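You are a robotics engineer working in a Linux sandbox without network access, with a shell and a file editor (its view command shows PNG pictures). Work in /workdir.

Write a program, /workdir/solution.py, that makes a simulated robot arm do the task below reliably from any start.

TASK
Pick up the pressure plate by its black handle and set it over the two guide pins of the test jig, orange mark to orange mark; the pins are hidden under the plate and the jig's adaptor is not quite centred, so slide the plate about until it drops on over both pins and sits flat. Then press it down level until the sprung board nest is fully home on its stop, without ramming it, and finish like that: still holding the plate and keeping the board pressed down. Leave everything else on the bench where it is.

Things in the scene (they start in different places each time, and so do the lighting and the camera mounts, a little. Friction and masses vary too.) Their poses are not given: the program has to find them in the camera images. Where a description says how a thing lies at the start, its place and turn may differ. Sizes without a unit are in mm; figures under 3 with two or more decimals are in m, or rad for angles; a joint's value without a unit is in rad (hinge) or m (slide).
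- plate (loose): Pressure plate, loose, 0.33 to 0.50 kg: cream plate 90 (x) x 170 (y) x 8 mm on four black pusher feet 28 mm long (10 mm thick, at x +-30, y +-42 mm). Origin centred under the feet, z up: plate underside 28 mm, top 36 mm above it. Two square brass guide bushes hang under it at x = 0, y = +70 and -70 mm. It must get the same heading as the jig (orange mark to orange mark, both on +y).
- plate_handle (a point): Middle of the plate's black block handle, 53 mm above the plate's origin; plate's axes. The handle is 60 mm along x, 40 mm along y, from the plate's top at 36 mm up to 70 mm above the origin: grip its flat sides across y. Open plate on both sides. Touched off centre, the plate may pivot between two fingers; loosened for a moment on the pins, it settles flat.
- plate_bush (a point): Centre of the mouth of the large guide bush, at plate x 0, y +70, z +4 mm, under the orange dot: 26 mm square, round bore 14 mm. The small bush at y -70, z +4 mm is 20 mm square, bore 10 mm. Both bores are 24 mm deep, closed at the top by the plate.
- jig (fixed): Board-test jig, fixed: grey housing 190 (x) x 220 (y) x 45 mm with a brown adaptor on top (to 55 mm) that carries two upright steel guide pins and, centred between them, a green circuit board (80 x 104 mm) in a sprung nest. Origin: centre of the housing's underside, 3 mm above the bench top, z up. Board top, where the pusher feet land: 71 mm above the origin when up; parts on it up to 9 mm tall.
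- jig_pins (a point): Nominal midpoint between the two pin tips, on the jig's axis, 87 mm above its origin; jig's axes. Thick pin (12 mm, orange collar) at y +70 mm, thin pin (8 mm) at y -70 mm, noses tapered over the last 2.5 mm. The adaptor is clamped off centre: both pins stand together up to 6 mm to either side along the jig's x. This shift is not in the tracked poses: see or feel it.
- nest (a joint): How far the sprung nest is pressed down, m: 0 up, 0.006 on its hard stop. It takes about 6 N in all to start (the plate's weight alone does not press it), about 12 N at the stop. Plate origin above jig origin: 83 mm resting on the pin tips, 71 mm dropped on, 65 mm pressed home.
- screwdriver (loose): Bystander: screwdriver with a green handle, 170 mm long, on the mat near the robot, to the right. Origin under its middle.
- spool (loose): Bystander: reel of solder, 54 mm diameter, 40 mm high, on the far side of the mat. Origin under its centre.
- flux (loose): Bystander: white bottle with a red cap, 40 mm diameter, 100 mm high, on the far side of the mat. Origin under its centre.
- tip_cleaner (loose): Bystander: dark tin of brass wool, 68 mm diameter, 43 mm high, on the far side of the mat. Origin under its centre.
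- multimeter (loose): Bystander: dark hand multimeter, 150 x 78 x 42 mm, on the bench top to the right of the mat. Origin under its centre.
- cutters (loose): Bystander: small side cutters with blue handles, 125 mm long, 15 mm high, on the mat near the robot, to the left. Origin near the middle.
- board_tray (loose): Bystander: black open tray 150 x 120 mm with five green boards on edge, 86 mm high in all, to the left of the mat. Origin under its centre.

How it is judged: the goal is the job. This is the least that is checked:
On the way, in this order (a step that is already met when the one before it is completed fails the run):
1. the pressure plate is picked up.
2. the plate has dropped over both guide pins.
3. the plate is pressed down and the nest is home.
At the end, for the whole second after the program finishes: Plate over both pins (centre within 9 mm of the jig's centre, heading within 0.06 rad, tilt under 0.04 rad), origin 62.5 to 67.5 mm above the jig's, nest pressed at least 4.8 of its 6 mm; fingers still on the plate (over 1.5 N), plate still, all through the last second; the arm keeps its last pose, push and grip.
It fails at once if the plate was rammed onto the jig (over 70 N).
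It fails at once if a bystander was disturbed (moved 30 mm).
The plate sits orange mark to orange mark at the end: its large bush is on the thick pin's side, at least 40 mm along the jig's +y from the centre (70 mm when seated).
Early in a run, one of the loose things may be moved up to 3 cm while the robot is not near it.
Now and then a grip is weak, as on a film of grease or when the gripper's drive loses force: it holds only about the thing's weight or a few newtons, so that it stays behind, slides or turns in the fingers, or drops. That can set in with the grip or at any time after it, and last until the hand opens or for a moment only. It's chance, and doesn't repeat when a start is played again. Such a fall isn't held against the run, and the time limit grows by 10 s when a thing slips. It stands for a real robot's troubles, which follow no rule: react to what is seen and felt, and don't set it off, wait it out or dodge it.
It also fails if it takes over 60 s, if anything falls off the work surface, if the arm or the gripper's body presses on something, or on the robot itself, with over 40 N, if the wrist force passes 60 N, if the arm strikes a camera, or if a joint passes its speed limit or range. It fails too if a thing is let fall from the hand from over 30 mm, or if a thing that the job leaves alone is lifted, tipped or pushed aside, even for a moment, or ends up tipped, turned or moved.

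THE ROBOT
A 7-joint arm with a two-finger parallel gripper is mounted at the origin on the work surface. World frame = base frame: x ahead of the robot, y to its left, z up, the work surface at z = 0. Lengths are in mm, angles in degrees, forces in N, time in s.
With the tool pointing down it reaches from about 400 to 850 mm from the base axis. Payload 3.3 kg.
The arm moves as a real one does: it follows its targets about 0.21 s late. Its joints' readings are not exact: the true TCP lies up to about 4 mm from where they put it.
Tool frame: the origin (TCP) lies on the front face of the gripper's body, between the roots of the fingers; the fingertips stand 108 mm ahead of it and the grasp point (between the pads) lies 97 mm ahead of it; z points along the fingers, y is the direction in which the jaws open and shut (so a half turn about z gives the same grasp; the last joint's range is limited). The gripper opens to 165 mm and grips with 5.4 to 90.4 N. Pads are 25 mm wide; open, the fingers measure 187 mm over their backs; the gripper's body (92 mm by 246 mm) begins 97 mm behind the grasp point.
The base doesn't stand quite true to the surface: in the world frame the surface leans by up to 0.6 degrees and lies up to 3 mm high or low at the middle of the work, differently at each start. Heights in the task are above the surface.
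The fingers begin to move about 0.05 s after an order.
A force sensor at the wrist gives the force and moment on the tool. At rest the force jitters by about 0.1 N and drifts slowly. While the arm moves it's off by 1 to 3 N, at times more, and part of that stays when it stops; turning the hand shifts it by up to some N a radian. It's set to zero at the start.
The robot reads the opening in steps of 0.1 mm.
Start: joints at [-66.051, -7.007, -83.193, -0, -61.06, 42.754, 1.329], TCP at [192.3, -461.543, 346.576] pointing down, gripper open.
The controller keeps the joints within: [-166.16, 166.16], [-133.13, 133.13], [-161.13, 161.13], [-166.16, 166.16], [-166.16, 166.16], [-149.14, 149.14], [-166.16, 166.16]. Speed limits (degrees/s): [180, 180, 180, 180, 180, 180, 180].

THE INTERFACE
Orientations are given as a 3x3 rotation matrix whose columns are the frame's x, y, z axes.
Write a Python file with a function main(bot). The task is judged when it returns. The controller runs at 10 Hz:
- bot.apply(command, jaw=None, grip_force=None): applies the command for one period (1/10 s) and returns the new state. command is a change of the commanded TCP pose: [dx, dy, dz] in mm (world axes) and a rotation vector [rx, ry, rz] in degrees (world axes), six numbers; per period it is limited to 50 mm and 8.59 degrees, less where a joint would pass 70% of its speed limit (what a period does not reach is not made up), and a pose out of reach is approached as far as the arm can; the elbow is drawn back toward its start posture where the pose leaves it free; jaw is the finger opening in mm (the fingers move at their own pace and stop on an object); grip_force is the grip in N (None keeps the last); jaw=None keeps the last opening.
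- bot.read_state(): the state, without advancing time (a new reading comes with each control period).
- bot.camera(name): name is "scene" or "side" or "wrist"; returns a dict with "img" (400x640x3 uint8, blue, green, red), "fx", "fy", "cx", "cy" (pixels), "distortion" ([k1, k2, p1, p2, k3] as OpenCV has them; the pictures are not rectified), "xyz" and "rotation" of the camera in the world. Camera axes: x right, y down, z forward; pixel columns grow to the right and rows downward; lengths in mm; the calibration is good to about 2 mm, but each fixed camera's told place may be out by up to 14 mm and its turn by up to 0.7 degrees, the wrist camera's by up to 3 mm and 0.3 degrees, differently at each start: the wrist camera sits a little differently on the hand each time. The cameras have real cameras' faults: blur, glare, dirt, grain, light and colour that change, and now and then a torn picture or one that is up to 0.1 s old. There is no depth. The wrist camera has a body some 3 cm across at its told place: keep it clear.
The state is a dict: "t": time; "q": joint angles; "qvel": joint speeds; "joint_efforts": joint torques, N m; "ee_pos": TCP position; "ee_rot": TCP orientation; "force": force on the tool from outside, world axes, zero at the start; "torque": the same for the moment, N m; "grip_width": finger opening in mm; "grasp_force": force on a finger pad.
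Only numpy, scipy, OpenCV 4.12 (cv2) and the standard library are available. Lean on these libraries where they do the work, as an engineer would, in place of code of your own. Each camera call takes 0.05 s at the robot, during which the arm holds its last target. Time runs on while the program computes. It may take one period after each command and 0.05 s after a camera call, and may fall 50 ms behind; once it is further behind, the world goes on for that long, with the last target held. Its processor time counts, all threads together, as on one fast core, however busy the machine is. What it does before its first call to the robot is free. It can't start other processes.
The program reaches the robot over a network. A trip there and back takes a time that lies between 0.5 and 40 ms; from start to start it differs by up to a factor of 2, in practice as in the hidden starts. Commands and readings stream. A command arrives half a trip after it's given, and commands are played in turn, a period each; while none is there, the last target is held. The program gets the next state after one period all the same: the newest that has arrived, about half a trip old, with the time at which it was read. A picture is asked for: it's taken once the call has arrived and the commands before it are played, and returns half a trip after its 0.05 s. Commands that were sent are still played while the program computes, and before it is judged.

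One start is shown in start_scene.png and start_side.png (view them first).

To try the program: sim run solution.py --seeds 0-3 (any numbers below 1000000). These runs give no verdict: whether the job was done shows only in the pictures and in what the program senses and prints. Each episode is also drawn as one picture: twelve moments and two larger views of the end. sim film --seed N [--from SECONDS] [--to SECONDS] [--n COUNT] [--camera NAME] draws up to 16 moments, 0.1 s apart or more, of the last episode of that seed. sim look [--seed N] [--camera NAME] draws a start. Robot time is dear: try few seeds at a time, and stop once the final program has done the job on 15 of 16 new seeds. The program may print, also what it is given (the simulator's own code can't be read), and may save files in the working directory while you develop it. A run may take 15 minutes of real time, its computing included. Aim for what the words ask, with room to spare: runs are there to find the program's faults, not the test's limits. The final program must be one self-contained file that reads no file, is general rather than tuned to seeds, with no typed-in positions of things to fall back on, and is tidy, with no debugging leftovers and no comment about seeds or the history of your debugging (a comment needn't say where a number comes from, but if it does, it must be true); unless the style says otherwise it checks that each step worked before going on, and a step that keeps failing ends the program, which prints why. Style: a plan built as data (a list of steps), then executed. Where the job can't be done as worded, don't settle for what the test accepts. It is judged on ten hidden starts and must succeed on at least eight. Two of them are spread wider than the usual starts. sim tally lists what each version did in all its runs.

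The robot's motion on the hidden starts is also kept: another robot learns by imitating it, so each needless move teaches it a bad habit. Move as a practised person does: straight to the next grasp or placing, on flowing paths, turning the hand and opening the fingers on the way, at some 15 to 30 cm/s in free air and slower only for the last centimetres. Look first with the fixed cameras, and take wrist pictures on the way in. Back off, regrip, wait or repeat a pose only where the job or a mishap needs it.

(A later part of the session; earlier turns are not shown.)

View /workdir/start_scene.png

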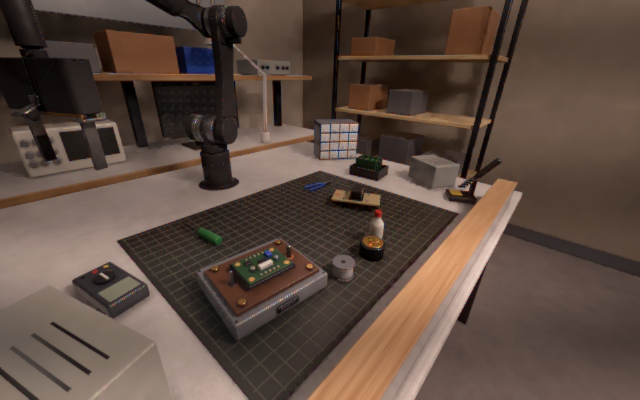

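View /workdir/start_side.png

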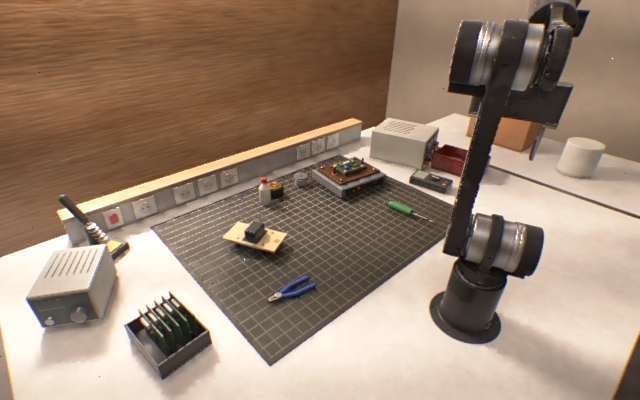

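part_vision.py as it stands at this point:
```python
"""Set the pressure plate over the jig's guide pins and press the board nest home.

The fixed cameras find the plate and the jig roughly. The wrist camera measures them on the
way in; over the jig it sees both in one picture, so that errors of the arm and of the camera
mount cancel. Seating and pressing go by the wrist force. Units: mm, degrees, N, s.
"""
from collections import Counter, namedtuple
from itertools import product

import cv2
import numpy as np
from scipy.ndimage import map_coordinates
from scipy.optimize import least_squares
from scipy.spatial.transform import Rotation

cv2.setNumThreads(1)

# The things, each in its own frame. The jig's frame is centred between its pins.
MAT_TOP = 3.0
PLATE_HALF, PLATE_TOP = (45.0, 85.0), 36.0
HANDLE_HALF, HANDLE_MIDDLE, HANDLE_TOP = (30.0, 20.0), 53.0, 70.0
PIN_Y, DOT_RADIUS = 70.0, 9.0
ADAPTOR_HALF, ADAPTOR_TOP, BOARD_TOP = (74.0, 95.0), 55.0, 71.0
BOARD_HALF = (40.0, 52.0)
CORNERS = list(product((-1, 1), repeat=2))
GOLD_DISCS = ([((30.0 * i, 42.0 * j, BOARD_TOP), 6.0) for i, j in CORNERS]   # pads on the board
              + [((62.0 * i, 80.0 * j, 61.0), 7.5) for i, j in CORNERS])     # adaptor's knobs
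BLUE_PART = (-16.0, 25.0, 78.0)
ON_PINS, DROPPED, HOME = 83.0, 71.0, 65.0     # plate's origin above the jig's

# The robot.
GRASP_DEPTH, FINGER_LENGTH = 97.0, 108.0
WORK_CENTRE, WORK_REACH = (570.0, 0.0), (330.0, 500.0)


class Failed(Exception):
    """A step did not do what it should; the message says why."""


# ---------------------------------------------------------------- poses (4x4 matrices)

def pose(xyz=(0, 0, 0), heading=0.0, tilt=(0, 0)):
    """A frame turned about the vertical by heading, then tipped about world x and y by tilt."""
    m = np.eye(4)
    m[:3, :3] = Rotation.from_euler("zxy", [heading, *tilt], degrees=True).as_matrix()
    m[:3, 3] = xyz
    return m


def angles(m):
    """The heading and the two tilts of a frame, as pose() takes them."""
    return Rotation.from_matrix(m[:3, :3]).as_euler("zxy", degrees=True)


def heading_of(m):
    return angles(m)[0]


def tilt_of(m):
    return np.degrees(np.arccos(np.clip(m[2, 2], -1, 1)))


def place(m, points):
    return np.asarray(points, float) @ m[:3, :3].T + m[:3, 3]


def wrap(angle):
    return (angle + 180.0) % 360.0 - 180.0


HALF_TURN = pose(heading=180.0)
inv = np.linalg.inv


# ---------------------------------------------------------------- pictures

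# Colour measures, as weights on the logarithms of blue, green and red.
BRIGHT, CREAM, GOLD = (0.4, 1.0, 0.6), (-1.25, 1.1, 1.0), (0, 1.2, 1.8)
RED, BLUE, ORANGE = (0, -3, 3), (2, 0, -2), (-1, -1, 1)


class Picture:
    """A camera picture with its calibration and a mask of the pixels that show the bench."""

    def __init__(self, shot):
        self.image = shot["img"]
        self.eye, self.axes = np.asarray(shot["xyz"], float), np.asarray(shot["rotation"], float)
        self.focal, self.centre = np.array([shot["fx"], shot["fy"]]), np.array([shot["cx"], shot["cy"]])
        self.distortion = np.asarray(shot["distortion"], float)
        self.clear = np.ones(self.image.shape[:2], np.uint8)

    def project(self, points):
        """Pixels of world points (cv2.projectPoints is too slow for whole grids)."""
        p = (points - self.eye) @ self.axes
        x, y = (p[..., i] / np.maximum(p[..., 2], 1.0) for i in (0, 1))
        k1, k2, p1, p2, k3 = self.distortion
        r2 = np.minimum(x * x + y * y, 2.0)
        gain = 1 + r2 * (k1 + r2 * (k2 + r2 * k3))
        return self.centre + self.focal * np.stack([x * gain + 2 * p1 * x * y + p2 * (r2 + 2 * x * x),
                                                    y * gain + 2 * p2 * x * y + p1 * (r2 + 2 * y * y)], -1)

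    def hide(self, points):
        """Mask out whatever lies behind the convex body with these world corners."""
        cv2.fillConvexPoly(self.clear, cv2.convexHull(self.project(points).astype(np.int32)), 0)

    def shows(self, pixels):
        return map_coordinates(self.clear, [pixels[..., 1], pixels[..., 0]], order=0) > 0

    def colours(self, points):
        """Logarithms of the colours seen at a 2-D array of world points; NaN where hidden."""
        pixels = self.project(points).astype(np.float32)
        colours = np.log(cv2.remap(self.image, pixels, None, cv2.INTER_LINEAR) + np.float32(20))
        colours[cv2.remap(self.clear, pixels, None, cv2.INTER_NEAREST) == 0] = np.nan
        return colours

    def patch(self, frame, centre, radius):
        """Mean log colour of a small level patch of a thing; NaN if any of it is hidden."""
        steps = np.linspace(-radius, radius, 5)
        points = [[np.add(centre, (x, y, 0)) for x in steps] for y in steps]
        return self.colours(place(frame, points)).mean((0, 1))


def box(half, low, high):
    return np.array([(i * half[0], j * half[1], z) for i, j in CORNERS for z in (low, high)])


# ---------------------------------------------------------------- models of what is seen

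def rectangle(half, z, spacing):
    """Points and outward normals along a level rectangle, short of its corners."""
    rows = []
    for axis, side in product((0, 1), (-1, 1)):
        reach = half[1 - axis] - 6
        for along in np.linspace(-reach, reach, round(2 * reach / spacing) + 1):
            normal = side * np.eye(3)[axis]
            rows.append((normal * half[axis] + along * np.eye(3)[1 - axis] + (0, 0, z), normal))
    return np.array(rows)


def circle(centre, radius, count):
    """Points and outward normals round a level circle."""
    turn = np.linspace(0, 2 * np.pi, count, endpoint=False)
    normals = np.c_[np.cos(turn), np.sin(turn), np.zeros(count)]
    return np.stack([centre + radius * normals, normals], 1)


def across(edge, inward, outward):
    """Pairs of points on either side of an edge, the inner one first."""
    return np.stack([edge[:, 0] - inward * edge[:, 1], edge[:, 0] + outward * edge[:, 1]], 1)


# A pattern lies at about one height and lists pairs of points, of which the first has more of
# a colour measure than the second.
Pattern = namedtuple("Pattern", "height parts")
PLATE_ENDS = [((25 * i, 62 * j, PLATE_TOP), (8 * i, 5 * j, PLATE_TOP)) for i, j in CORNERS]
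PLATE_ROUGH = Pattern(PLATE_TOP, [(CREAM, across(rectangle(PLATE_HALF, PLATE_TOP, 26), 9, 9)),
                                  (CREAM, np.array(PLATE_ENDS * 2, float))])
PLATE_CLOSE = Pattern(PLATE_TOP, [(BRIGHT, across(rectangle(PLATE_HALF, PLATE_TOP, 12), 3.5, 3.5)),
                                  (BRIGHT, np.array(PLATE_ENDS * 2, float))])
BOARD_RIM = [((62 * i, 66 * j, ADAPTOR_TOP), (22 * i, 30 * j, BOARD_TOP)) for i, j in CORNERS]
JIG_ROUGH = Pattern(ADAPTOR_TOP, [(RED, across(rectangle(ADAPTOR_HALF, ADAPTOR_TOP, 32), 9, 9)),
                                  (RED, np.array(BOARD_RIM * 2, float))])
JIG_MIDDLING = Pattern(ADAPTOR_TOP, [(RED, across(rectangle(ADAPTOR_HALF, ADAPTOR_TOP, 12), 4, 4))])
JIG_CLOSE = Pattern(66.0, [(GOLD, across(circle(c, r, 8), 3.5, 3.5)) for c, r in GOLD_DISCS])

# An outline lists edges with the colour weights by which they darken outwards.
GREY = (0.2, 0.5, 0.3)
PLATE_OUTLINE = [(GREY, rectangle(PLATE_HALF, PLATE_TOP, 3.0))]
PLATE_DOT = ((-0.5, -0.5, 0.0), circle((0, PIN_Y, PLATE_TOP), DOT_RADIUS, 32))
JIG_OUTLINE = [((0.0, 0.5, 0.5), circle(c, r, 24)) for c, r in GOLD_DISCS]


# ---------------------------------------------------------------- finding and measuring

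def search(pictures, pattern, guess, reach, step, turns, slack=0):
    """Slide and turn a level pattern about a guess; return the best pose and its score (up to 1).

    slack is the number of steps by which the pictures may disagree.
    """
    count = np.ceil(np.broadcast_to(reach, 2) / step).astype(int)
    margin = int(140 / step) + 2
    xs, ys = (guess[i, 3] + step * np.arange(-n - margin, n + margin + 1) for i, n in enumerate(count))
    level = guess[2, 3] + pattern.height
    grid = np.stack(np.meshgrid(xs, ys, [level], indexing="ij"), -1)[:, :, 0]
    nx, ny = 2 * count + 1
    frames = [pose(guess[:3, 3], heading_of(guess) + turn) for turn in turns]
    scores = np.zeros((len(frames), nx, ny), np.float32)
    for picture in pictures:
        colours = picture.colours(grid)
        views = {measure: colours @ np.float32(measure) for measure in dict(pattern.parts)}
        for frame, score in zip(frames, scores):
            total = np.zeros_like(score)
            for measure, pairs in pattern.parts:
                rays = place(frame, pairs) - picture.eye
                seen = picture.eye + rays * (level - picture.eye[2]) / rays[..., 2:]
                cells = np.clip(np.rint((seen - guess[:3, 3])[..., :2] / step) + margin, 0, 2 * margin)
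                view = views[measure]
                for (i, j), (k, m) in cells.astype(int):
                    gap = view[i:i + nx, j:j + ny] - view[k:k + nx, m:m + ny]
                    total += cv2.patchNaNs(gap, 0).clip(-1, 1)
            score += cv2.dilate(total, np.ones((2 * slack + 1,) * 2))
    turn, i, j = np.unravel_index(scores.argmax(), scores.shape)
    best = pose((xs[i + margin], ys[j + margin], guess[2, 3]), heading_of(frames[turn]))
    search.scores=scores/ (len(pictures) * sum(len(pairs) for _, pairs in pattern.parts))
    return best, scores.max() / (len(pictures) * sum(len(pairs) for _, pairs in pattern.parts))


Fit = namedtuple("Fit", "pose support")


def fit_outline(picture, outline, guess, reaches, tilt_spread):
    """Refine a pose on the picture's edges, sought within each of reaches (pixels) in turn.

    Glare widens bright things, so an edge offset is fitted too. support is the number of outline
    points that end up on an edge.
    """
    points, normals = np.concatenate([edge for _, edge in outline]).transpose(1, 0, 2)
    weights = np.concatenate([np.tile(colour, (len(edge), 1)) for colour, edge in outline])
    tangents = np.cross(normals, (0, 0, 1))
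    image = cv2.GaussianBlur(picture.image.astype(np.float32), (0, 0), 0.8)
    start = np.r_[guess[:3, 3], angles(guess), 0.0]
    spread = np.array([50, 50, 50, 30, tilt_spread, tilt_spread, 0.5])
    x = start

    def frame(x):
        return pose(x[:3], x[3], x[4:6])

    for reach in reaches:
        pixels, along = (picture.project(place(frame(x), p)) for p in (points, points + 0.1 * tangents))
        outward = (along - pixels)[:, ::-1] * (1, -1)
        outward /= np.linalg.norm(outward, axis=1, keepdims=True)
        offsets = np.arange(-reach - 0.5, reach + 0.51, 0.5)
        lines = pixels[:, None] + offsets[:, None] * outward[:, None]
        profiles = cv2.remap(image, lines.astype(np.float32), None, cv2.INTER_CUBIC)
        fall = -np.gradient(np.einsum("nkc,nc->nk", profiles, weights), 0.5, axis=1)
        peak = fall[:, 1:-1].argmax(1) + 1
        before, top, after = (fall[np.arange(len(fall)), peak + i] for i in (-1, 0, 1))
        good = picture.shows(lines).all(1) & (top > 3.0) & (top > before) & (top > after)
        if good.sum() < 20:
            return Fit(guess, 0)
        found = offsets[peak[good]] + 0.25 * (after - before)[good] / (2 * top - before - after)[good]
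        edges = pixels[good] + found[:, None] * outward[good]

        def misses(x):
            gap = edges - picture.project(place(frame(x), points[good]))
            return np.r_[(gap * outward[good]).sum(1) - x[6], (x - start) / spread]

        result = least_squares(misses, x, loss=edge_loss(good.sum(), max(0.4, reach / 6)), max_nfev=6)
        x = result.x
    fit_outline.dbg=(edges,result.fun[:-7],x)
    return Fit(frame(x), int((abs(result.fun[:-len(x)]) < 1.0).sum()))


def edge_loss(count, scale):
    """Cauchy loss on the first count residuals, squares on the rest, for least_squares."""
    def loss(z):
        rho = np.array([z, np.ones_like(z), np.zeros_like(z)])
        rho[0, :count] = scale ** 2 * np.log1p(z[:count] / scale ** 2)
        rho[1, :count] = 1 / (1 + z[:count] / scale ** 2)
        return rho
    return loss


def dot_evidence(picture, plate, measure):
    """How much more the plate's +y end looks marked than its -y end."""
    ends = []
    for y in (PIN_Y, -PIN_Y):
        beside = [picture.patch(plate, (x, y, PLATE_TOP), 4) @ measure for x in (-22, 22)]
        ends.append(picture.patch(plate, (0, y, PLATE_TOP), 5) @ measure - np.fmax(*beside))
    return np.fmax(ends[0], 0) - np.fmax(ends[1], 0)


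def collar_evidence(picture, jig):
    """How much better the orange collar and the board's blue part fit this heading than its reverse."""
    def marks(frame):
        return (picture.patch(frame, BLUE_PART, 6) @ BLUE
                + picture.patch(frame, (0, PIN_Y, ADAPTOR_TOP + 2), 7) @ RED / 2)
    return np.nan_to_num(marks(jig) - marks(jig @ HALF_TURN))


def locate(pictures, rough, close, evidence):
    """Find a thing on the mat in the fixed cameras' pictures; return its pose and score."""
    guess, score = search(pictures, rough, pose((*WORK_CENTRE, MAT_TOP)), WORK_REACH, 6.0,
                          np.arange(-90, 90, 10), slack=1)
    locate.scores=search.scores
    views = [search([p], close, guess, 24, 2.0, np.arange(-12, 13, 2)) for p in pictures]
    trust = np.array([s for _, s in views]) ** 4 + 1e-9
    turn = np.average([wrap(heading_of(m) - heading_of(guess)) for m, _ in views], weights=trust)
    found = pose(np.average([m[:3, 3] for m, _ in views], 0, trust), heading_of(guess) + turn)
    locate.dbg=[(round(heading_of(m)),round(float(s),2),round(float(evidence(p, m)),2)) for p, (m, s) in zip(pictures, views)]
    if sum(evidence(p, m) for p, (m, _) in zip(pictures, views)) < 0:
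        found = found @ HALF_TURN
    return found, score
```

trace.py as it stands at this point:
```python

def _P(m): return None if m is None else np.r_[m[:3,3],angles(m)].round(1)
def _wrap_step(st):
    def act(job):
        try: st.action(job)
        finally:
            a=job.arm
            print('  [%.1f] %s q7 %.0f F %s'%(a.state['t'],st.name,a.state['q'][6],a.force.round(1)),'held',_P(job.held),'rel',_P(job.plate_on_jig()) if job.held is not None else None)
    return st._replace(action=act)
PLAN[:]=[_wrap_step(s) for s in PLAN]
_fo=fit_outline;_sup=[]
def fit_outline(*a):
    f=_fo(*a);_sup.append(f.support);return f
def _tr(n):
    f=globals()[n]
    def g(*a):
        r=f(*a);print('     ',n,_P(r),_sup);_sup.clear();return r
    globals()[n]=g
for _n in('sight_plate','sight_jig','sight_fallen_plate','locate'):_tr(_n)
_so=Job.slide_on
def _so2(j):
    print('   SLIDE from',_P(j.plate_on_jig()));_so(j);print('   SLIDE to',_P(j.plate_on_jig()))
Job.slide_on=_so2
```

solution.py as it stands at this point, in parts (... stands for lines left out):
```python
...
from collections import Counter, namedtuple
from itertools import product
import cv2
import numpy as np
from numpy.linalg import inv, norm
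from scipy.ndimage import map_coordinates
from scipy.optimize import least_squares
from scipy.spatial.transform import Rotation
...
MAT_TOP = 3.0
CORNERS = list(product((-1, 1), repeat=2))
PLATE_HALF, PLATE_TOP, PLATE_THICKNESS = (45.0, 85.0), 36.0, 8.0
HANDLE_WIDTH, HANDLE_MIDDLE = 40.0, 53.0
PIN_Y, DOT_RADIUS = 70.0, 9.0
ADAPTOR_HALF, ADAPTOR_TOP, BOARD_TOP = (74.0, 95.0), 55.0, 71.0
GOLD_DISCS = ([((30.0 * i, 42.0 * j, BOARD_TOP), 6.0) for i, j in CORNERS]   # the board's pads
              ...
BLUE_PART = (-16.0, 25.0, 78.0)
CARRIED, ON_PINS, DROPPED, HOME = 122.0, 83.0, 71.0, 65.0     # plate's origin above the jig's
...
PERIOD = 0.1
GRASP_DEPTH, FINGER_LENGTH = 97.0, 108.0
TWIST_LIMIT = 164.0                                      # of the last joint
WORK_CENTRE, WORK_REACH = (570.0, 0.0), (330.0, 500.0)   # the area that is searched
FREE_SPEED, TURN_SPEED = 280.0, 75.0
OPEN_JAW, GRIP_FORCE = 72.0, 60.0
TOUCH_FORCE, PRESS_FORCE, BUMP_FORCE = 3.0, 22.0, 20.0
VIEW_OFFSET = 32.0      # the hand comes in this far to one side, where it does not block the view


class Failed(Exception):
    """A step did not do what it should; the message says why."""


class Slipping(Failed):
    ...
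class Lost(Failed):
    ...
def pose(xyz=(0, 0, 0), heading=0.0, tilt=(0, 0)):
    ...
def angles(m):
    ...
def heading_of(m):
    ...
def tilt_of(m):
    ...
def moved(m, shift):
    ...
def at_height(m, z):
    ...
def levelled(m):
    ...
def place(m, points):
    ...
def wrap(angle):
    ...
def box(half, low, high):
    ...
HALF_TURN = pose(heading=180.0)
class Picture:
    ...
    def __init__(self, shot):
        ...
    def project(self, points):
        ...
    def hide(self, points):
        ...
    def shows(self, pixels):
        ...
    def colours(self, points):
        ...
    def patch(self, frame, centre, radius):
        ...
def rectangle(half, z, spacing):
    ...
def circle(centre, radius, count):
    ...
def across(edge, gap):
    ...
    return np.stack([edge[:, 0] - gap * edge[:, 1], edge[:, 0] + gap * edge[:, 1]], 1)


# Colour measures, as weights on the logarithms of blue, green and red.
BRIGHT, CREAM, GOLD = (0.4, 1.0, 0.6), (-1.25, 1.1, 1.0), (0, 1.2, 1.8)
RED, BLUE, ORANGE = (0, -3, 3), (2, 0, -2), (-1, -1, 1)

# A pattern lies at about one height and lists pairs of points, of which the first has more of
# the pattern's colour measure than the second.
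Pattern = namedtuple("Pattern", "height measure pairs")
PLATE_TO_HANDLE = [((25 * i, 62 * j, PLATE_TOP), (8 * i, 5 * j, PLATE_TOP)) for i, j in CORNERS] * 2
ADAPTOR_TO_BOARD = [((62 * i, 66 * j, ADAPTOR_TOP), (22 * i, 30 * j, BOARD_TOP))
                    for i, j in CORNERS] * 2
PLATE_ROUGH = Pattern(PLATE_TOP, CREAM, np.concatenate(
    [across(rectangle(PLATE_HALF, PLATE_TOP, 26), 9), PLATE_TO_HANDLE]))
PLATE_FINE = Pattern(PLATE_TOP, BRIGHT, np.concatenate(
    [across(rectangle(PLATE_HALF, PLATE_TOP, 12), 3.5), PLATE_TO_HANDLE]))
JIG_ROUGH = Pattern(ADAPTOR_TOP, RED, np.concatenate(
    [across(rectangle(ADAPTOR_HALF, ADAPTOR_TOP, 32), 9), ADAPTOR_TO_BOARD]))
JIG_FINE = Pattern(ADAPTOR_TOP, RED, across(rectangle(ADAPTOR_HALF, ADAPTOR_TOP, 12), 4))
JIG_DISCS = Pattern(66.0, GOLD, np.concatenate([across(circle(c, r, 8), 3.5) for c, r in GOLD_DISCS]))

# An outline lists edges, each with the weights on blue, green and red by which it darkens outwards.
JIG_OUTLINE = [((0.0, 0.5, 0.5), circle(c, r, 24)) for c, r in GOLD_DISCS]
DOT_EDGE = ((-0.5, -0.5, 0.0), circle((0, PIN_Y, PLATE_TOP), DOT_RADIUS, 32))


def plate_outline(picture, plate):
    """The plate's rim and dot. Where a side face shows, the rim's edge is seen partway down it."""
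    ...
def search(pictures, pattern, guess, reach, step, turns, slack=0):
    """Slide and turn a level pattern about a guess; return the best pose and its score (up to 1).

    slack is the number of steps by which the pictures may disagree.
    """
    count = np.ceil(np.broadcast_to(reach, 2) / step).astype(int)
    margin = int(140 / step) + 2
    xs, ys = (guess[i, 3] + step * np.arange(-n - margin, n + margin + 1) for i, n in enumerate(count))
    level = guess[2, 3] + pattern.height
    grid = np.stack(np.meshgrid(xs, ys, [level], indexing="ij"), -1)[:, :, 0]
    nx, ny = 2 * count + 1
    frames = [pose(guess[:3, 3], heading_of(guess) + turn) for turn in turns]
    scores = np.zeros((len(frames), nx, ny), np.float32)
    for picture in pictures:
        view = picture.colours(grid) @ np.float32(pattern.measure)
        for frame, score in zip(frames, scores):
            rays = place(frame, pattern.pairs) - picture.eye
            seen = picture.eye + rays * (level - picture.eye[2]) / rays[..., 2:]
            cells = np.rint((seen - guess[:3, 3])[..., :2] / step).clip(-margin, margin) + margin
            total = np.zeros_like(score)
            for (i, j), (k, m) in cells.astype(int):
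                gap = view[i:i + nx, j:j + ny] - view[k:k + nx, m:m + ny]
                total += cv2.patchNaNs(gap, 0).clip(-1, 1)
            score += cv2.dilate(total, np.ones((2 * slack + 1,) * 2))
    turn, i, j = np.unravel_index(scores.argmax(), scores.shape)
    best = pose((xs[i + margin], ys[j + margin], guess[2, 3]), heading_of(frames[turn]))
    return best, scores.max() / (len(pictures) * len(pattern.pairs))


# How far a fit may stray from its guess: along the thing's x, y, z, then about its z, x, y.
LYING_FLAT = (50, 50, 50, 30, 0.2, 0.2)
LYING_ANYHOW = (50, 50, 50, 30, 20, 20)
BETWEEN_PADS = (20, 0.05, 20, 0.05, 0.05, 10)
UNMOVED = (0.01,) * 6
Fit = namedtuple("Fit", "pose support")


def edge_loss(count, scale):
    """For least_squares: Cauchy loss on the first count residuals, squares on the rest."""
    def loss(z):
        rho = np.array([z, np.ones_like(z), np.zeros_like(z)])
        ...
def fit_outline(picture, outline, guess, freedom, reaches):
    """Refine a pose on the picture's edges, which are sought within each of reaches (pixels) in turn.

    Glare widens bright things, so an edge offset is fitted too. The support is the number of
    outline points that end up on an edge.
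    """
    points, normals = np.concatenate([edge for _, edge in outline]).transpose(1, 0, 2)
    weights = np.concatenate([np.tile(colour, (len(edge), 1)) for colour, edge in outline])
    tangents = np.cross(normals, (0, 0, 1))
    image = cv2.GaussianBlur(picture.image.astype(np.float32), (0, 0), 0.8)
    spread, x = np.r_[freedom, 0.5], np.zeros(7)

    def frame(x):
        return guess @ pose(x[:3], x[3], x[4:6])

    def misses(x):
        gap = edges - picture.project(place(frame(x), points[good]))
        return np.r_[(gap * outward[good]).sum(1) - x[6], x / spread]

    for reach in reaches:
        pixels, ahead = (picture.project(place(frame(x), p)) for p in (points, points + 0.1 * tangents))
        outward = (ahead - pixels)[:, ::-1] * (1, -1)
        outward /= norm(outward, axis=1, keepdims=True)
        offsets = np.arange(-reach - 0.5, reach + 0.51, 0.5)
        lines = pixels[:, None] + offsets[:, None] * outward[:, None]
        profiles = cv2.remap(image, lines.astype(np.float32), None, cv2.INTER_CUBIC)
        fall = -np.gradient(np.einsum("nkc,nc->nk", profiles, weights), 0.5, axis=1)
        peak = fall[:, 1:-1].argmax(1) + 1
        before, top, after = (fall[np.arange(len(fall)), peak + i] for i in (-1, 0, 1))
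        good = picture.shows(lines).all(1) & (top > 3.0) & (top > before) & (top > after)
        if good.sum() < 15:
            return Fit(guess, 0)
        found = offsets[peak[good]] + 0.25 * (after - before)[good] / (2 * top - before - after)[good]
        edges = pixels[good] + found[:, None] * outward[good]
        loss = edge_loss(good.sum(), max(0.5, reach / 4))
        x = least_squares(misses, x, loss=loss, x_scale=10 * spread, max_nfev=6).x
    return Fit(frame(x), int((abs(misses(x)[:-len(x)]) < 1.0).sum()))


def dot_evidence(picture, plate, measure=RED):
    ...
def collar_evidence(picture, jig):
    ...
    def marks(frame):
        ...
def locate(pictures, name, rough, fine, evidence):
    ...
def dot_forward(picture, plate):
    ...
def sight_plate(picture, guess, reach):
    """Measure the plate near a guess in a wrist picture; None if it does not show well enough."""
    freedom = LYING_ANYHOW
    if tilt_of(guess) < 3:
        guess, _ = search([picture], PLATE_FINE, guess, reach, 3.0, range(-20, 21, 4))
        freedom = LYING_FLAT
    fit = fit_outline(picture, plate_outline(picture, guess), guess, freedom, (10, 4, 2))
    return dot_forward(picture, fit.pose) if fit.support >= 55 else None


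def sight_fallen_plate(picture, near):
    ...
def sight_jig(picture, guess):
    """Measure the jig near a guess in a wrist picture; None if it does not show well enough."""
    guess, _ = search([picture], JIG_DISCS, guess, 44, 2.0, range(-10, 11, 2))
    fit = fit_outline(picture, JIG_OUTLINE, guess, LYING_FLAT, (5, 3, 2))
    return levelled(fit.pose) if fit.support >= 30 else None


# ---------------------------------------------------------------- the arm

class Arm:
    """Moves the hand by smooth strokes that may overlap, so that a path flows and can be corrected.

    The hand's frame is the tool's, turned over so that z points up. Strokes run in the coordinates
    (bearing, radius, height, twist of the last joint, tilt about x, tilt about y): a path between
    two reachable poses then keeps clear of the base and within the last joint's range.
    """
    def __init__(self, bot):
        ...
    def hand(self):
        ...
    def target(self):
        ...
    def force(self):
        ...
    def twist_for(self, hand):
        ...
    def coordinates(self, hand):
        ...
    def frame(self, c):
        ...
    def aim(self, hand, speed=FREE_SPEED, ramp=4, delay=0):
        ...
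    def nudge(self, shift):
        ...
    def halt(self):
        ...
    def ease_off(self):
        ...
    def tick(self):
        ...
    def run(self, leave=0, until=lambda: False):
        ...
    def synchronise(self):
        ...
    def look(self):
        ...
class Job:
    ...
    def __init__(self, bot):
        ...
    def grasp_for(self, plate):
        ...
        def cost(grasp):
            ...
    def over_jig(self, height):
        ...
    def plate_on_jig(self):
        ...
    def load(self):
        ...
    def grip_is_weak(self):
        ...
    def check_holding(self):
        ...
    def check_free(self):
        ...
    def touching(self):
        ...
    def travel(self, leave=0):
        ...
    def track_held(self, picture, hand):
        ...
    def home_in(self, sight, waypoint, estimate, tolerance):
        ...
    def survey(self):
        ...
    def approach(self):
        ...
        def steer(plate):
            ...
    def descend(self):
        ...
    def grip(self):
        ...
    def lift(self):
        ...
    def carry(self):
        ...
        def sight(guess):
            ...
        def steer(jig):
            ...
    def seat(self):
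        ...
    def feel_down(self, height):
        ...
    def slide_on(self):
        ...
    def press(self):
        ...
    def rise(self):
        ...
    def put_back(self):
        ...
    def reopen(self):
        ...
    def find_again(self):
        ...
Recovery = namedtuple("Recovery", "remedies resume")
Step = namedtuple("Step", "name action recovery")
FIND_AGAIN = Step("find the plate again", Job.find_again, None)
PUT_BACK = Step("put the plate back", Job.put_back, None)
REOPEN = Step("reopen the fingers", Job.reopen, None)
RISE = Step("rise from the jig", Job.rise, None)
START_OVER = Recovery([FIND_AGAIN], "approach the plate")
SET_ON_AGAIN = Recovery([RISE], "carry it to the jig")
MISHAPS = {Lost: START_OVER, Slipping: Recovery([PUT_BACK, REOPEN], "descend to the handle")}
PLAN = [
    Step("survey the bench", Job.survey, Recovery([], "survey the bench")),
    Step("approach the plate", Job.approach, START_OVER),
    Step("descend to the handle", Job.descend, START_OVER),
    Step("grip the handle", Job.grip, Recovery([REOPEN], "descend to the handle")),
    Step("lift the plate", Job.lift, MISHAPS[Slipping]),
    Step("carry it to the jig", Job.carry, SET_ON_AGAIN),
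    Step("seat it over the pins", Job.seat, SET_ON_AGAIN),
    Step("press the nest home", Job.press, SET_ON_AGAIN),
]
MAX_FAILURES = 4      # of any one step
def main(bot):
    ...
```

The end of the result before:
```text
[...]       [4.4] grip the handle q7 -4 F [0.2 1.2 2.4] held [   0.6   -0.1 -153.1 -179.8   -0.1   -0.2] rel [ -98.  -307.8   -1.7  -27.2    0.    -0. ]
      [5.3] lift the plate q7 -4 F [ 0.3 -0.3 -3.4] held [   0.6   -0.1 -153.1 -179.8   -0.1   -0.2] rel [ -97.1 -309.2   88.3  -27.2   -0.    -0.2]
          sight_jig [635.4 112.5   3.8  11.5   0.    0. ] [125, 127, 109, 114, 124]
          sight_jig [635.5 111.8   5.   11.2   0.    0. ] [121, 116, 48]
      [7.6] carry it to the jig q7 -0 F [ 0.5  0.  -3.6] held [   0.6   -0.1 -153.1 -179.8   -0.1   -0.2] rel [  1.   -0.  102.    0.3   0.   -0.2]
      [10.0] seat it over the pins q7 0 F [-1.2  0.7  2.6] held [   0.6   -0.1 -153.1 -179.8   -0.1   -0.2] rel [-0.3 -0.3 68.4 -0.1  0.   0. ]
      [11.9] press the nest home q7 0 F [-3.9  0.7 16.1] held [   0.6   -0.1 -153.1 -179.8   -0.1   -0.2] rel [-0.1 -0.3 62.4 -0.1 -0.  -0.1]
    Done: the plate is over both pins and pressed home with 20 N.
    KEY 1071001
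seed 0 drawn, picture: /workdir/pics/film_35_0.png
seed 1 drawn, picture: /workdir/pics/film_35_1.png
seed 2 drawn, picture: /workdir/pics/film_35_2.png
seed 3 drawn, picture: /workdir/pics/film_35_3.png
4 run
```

```bash
cd /workdir; cat > t4.py <<'E'
from solution import *
import pickle
np.set_printoptions(precision=2,suppress=True,linewidth=170)
o=[]
for s,k,g in((0,7,pose((553.6,238.4,7.2),-16.5)),(1,6,pose((586.3,-287,2.7),15.7))):
    d=pickle.load(open(f'data/run_{s}.pkl','rb'));W=[r for n,r,k in d['pics'] if n=='wrist']
    p=Picture(W[k]);p.clear[168:,140:460]=0;im=p.image.copy()
    for reach in(44,12):
        m,sc=search([p],JIG_DISCS,g,reach,2.,range(-10,11,2));print(m[:3,3],angles(m),sc)
        for u in p.project(place(m,JIG_DISCS.pairs[:,1])): cv2.circle(im,tuple(u.astype(int)),1,(255,0,0) if reach>20 else (0,0,255),-1)
    o.append(im)
cv2.imwrite('pics/w.png',cv2.resize(np.hstack(o),None,fx=1.5,fy=1.5))
E
python3 t4.py
```

View /workdir/pics/w.png

```text
[557.6 236.4   7.2] [-16.5   0.    0. ] 0.26828176
[557.6 236.4   7.2] [-16.5   0.    0. ] 0.26828176
[ 590.3 -287.     2.7] [15.7  0.   0. ] 0.3042528
[ 590.3 -287.     2.7] [15.7  0.   0. ] 0.3042528
```

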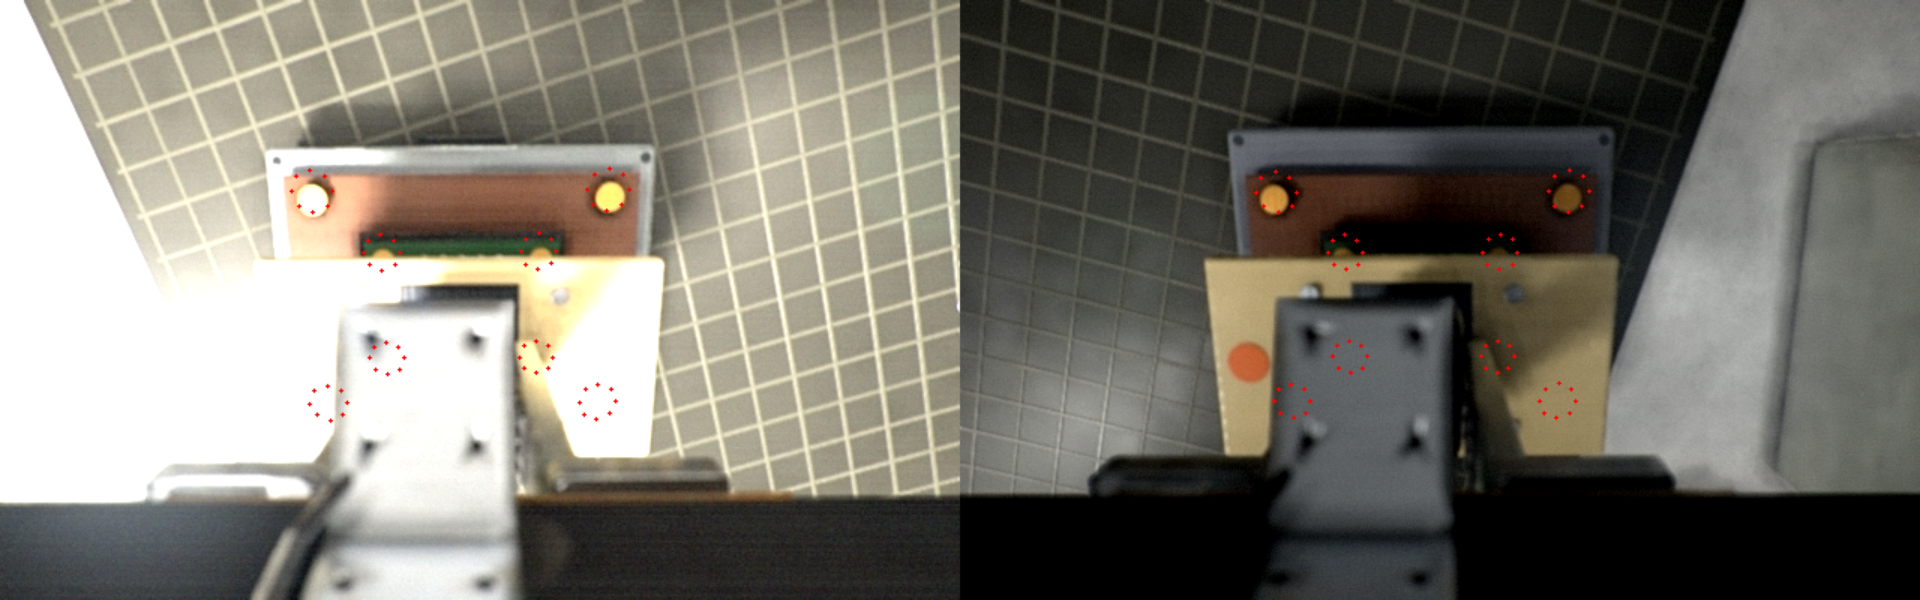

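```bash
cd /workdir; cat > replay.py <<'E'
import pickle,numpy as np
class Bot:
    def __init__(s,seed):
        d=pickle.load(open(f'data/run_{seed}.pkl','rb'));s.log=d['log'];s.pics=d['pics'];s.i=0;s.k=0
    def read_state(s): return pickle.load(open('data/start_0.pkl','rb'))['state']|{k:s.log[0][2][k] for k in()} if 0 else s.log[0][2]
    def apply(s,*a): s.i+=1;return s.log[s.i-1][2]
    def camera(s,n):
        m,r,i=s.pics[s.k];s.k+=1;assert m==n;s.i=i;return r
E
cat > t4.py <<'E'
import solution as S,cv2
from solution import *
from replay import Bot
np.set_printoptions(precision=2,suppress=True,linewidth=170)
o=[];sj=S.sight_jig
def spy(p,g):
    im=p.image.copy();im[p.clear==0]//=3
    m,sc=search([p],JIG_DISCS,g,44,2.,range(-10,11,2));print(m[:3,3],angles(m),sc)
    for u in p.project(place(m,JIG_DISCS.pairs[:,1])): cv2.circle(im,tuple(u.astype(int)),1,(255,0,255),-1)
    o.append(im)
    if len(o)%2==0: raise SystemExit
    return sj(p,g)
S.sight_jig=spy
for s in(0,1):
    try:S.main(Bot(s))
    except SystemExit:pass
cv2.imwrite('pics/w.png',np.vstack([np.hstack(o[:2]),np.hstack(o[2:])]))
E
python3 t4.py
```

View /workdir/pics/w.png

```text
[554.06 240.     3.  ] [-16.   0.   0.] 0.31125128
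[587.58 194.38   7.16] [-26.46   0.     0.  ] 0.24875331
[ 588.45 -286.26    3.  ] [16.13  0.    0.  ] 0.43193594
[ 628.34 -313.02    2.69] [19.72  0.    0.  ] 0.293041
```

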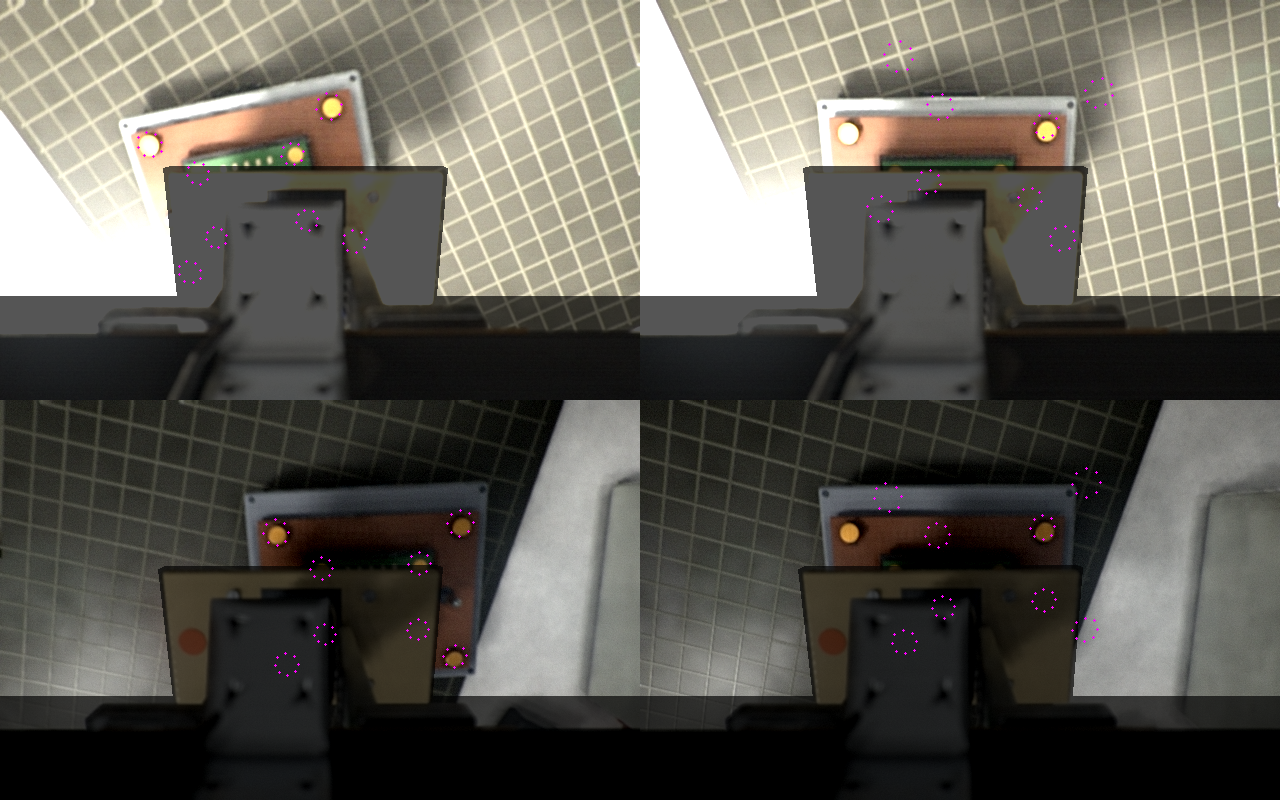

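```bash
cd /workdir; cat > ed.py <<'E'
def edit(*pairs):
    t=open('solution.py').read()
    for a,b in zip(pairs[::2],pairs[1::2]):
        assert t.count(a)==1,(t.count(a),a)
        t=t.replace(a,b)
    open('solution.py','w').write(t)
E
python3 - <<'E'
from ed import edit
t=open('solution.py').read()
a=t[t.index("# A pattern lies at about"):t.index("# An outline lists")]
edit(a,'''# A pattern lies at about one height. Each of its parts is a colour measure and pairs of points,
# of which the first has more of that colour than the second.
Pattern = namedtuple("Pattern", "height parts")
PLATE_TO_HANDLE = [((25 * i, 62 * j, PLATE_TOP), (8 * i, 5 * j, PLATE_TOP)) for i, j in CORNERS] * 2
ADAPTOR_TO_BOARD = [((62 * i, 66 * j, ADAPTOR_TOP), (22 * i, 30 * j, BOARD_TOP))
                    for i, j in CORNERS] * 2
PLATE_ROUGH = Pattern(PLATE_TOP, [(CREAM, across(rectangle(PLATE_HALF, PLATE_TOP, 26), 9)),
                                  (CREAM, PLATE_TO_HANDLE)])
PLATE_FINE = Pattern(PLATE_TOP, [(BRIGHT, across(rectangle(PLATE_HALF, PLATE_TOP, 12), 3.5)),
                                 (BRIGHT, PLATE_TO_HANDLE)])
JIG_ROUGH = Pattern(ADAPTOR_TOP, [(RED, across(rectangle(ADAPTOR_HALF, ADAPTOR_TOP, 32), 9)),
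                                  (RED, ADAPTOR_TO_BOARD)])
JIG_FINE = Pattern(ADAPTOR_TOP, [(RED, across(rectangle(ADAPTOR_HALF, ADAPTOR_TOP, 12), 4))])
JIG_CLOSE = Pattern(62.0, JIG_FINE.parts + [(GOLD, across(circle(c, r, 12), 2.5)) for c, r in GOLD_DISCS])

''',
t[t.index("        view = picture.colours(grid)"):t.index("            score += cv2.dilate")],
'''        colours = picture.colours(grid)
        views = {measure: colours @ np.float32(measure) for measure, _ in pattern.parts}
        for frame, score in zip(frames, scores):
            total = np.zeros_like(score)
            for measure, pairs in pattern.parts:
                rays = place(frame, pairs) - picture.eye
                seen = picture.eye + rays * (level - picture.eye[2]) / rays[..., 2:]
                cells = np.rint((seen - guess[:3, 3])[..., :2] / step).clip(-margin, margin) + margin
                for (i, j), (k, m) in cells.astype(int):
                    gap = views[measure][i:i + nx, j:j + ny] - views[measure][k:k + nx, m:m + ny]
                    total += cv2.patchNaNs(gap, 0).clip(-1, 1)
''',
"(len(pictures) * len(pattern.pairs))","(len(pictures) * sum(len(pairs) for _, pairs in pattern.parts))",
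'"pose support")','"pose support share")',
"""    outline points that end up on an edge.""","""    outline points that end up on an edge, the share is their part of all that are in view.""",
"        good = picture.shows(lines).all(1) & (top","        in_view = picture.shows(lines).all(1)\n        good = in_view & (top",
"Fit(guess, 0)","Fit(guess, 0, 0.0)",
"    return Fit(frame(x), int((abs(misses(x)[:-len(x)]) < 1.0).sum()))","    support = int((abs(misses(x)[:-len(x)]) < 1.0).sum())\n    return Fit(frame(x), support, support / in_view.sum())",
"if fit.support >= 55 else","if fit.support >= 55 and fit.share > 0.5 else",
t[t.index("    guess, _ = search([picture], JIG_DISCS"):t.index("\n\n# ---------------------------------------------------------------- the arm")],
'''    for reach in (8, 44):
        start, _ = search([picture], JIG_CLOSE, guess, reach, 2.0, range(-10, 11, 2))
        fit = fit_outline(picture, JIG_OUTLINE, start, LYING_FLAT, (6, 3, 2))
        if fit.support >= 28 and fit.share > 0.6:
            return levelled(fit.pose)
    return None
''',
"VIEW_OFFSET = 32.0 ","VIEW_OFFSET = 45.0 ")
E
sed -i 's/_sup.append(f.support)/_sup.append("%d:%.2f"%(f.support,f.share))/' trace.py
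cat > t5.py <<'E'
import sys
np=__import__('numpy');np.set_printoptions(precision=2,suppress=True,linewidth=170)
exec(open('solution.py').read()+open('trace.py').read())
from replay import Bot
for s in sys.argv[1:]:
    print('seed',s)
    try:main(Bot(s))
    except (IndexError,AssertionError) as e:print('end',repr(e))
E
python3 t5.py 0 1 2 3 | grep -E "seed|sight"|head -70
```

```text
seed 0
      sight_plate [560.9 -39.4  -7.2 -73.3   0.    0. ] ['86:0.76']
      sight_plate [554.3 -45.3  11.2 -73.4   0.    0. ] ['111:0.79']
      sight_plate [554.2 -44.8   8.5 -73.3   0.    0. ] ['86:0.85']
      sight_plate [553.2 -45.3   8.1 -73.4   0.    0. ] ['95:0.77']
      sight_jig [553.6 238.4   7.2 -16.5   0.    0. ] ['80:0.64', '84:0.67', '73:0.58', '73:0.59', '0:0.00', '60:0.83']
      sight_jig [554.  237.1   9.4 -16.4   0.    0. ] ['63:0.50', '64:0.52', '40:0.83']
seed 1
      sight_plate [653.4 251.8   2.3  -4.6  -0.    0. ] ['164:1.00']
      sight_plate [654.1 250.9   1.5  -4.7  -0.    0. ] ['135:0.96']
      sight_plate [654.  252.1   1.3  -4.5   0.    0. ] ['109:0.84']
      sight_jig [ 586.3 -287.     2.7   15.7    0.     0. ] ['104:0.81', '103:0.80', '98:0.76', '85:0.66', '32:0.48', '79:0.99']
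      sight_jig [ 586.5 -286.5    4.3   15.8    0.     0. ] ['97:0.75', '97:0.75', '48:1.00']
seed 2
      sight_plate [ 536.  -146.7   -0.4 -132.7    0.    -0.1] ['156:0.87']
      sight_plate [ 536.9 -148.5    0.9 -133.4   -0.    -0. ] ['126:0.93']
      sight_plate [ 536.8 -149.4    0.5 -133.5   -0.    -0.1] ['122:0.88']
      sight_jig [517.8 267.6   5.9 -13.5   0.    0. ] ['123:0.88', '120:0.87', '115:0.82', '134:0.97', '130:0.90']
      sight_jig [518.1 267.3   5.2 -14.    0.    0. ] ['95:0.68', '123:0.89', '48:1.00']
seed 3
      sight_plate [ 615.1 -234.2    2.7  -15.4   -0.1   -0. ] ['191:0.98']
      sight_plate [ 614.9 -235.2    1.8  -15.5    0.    -0. ] ['131:0.97']
      sight_plate [ 614.4 -235.3    1.4  -15.3    0.    -0. ] ['128:1.00']
      sight_jig [635.4 112.5   3.7  11.5   0.    0. ] ['125:0.98', '127:0.99', '109:0.85', '114:0.89', '22:0.18', '123:0.91']
      sight_jig [635.5 111.8   4.9  11.2   0.    0. ] ['121:0.95', '116:0.91', '48:1.00']
```

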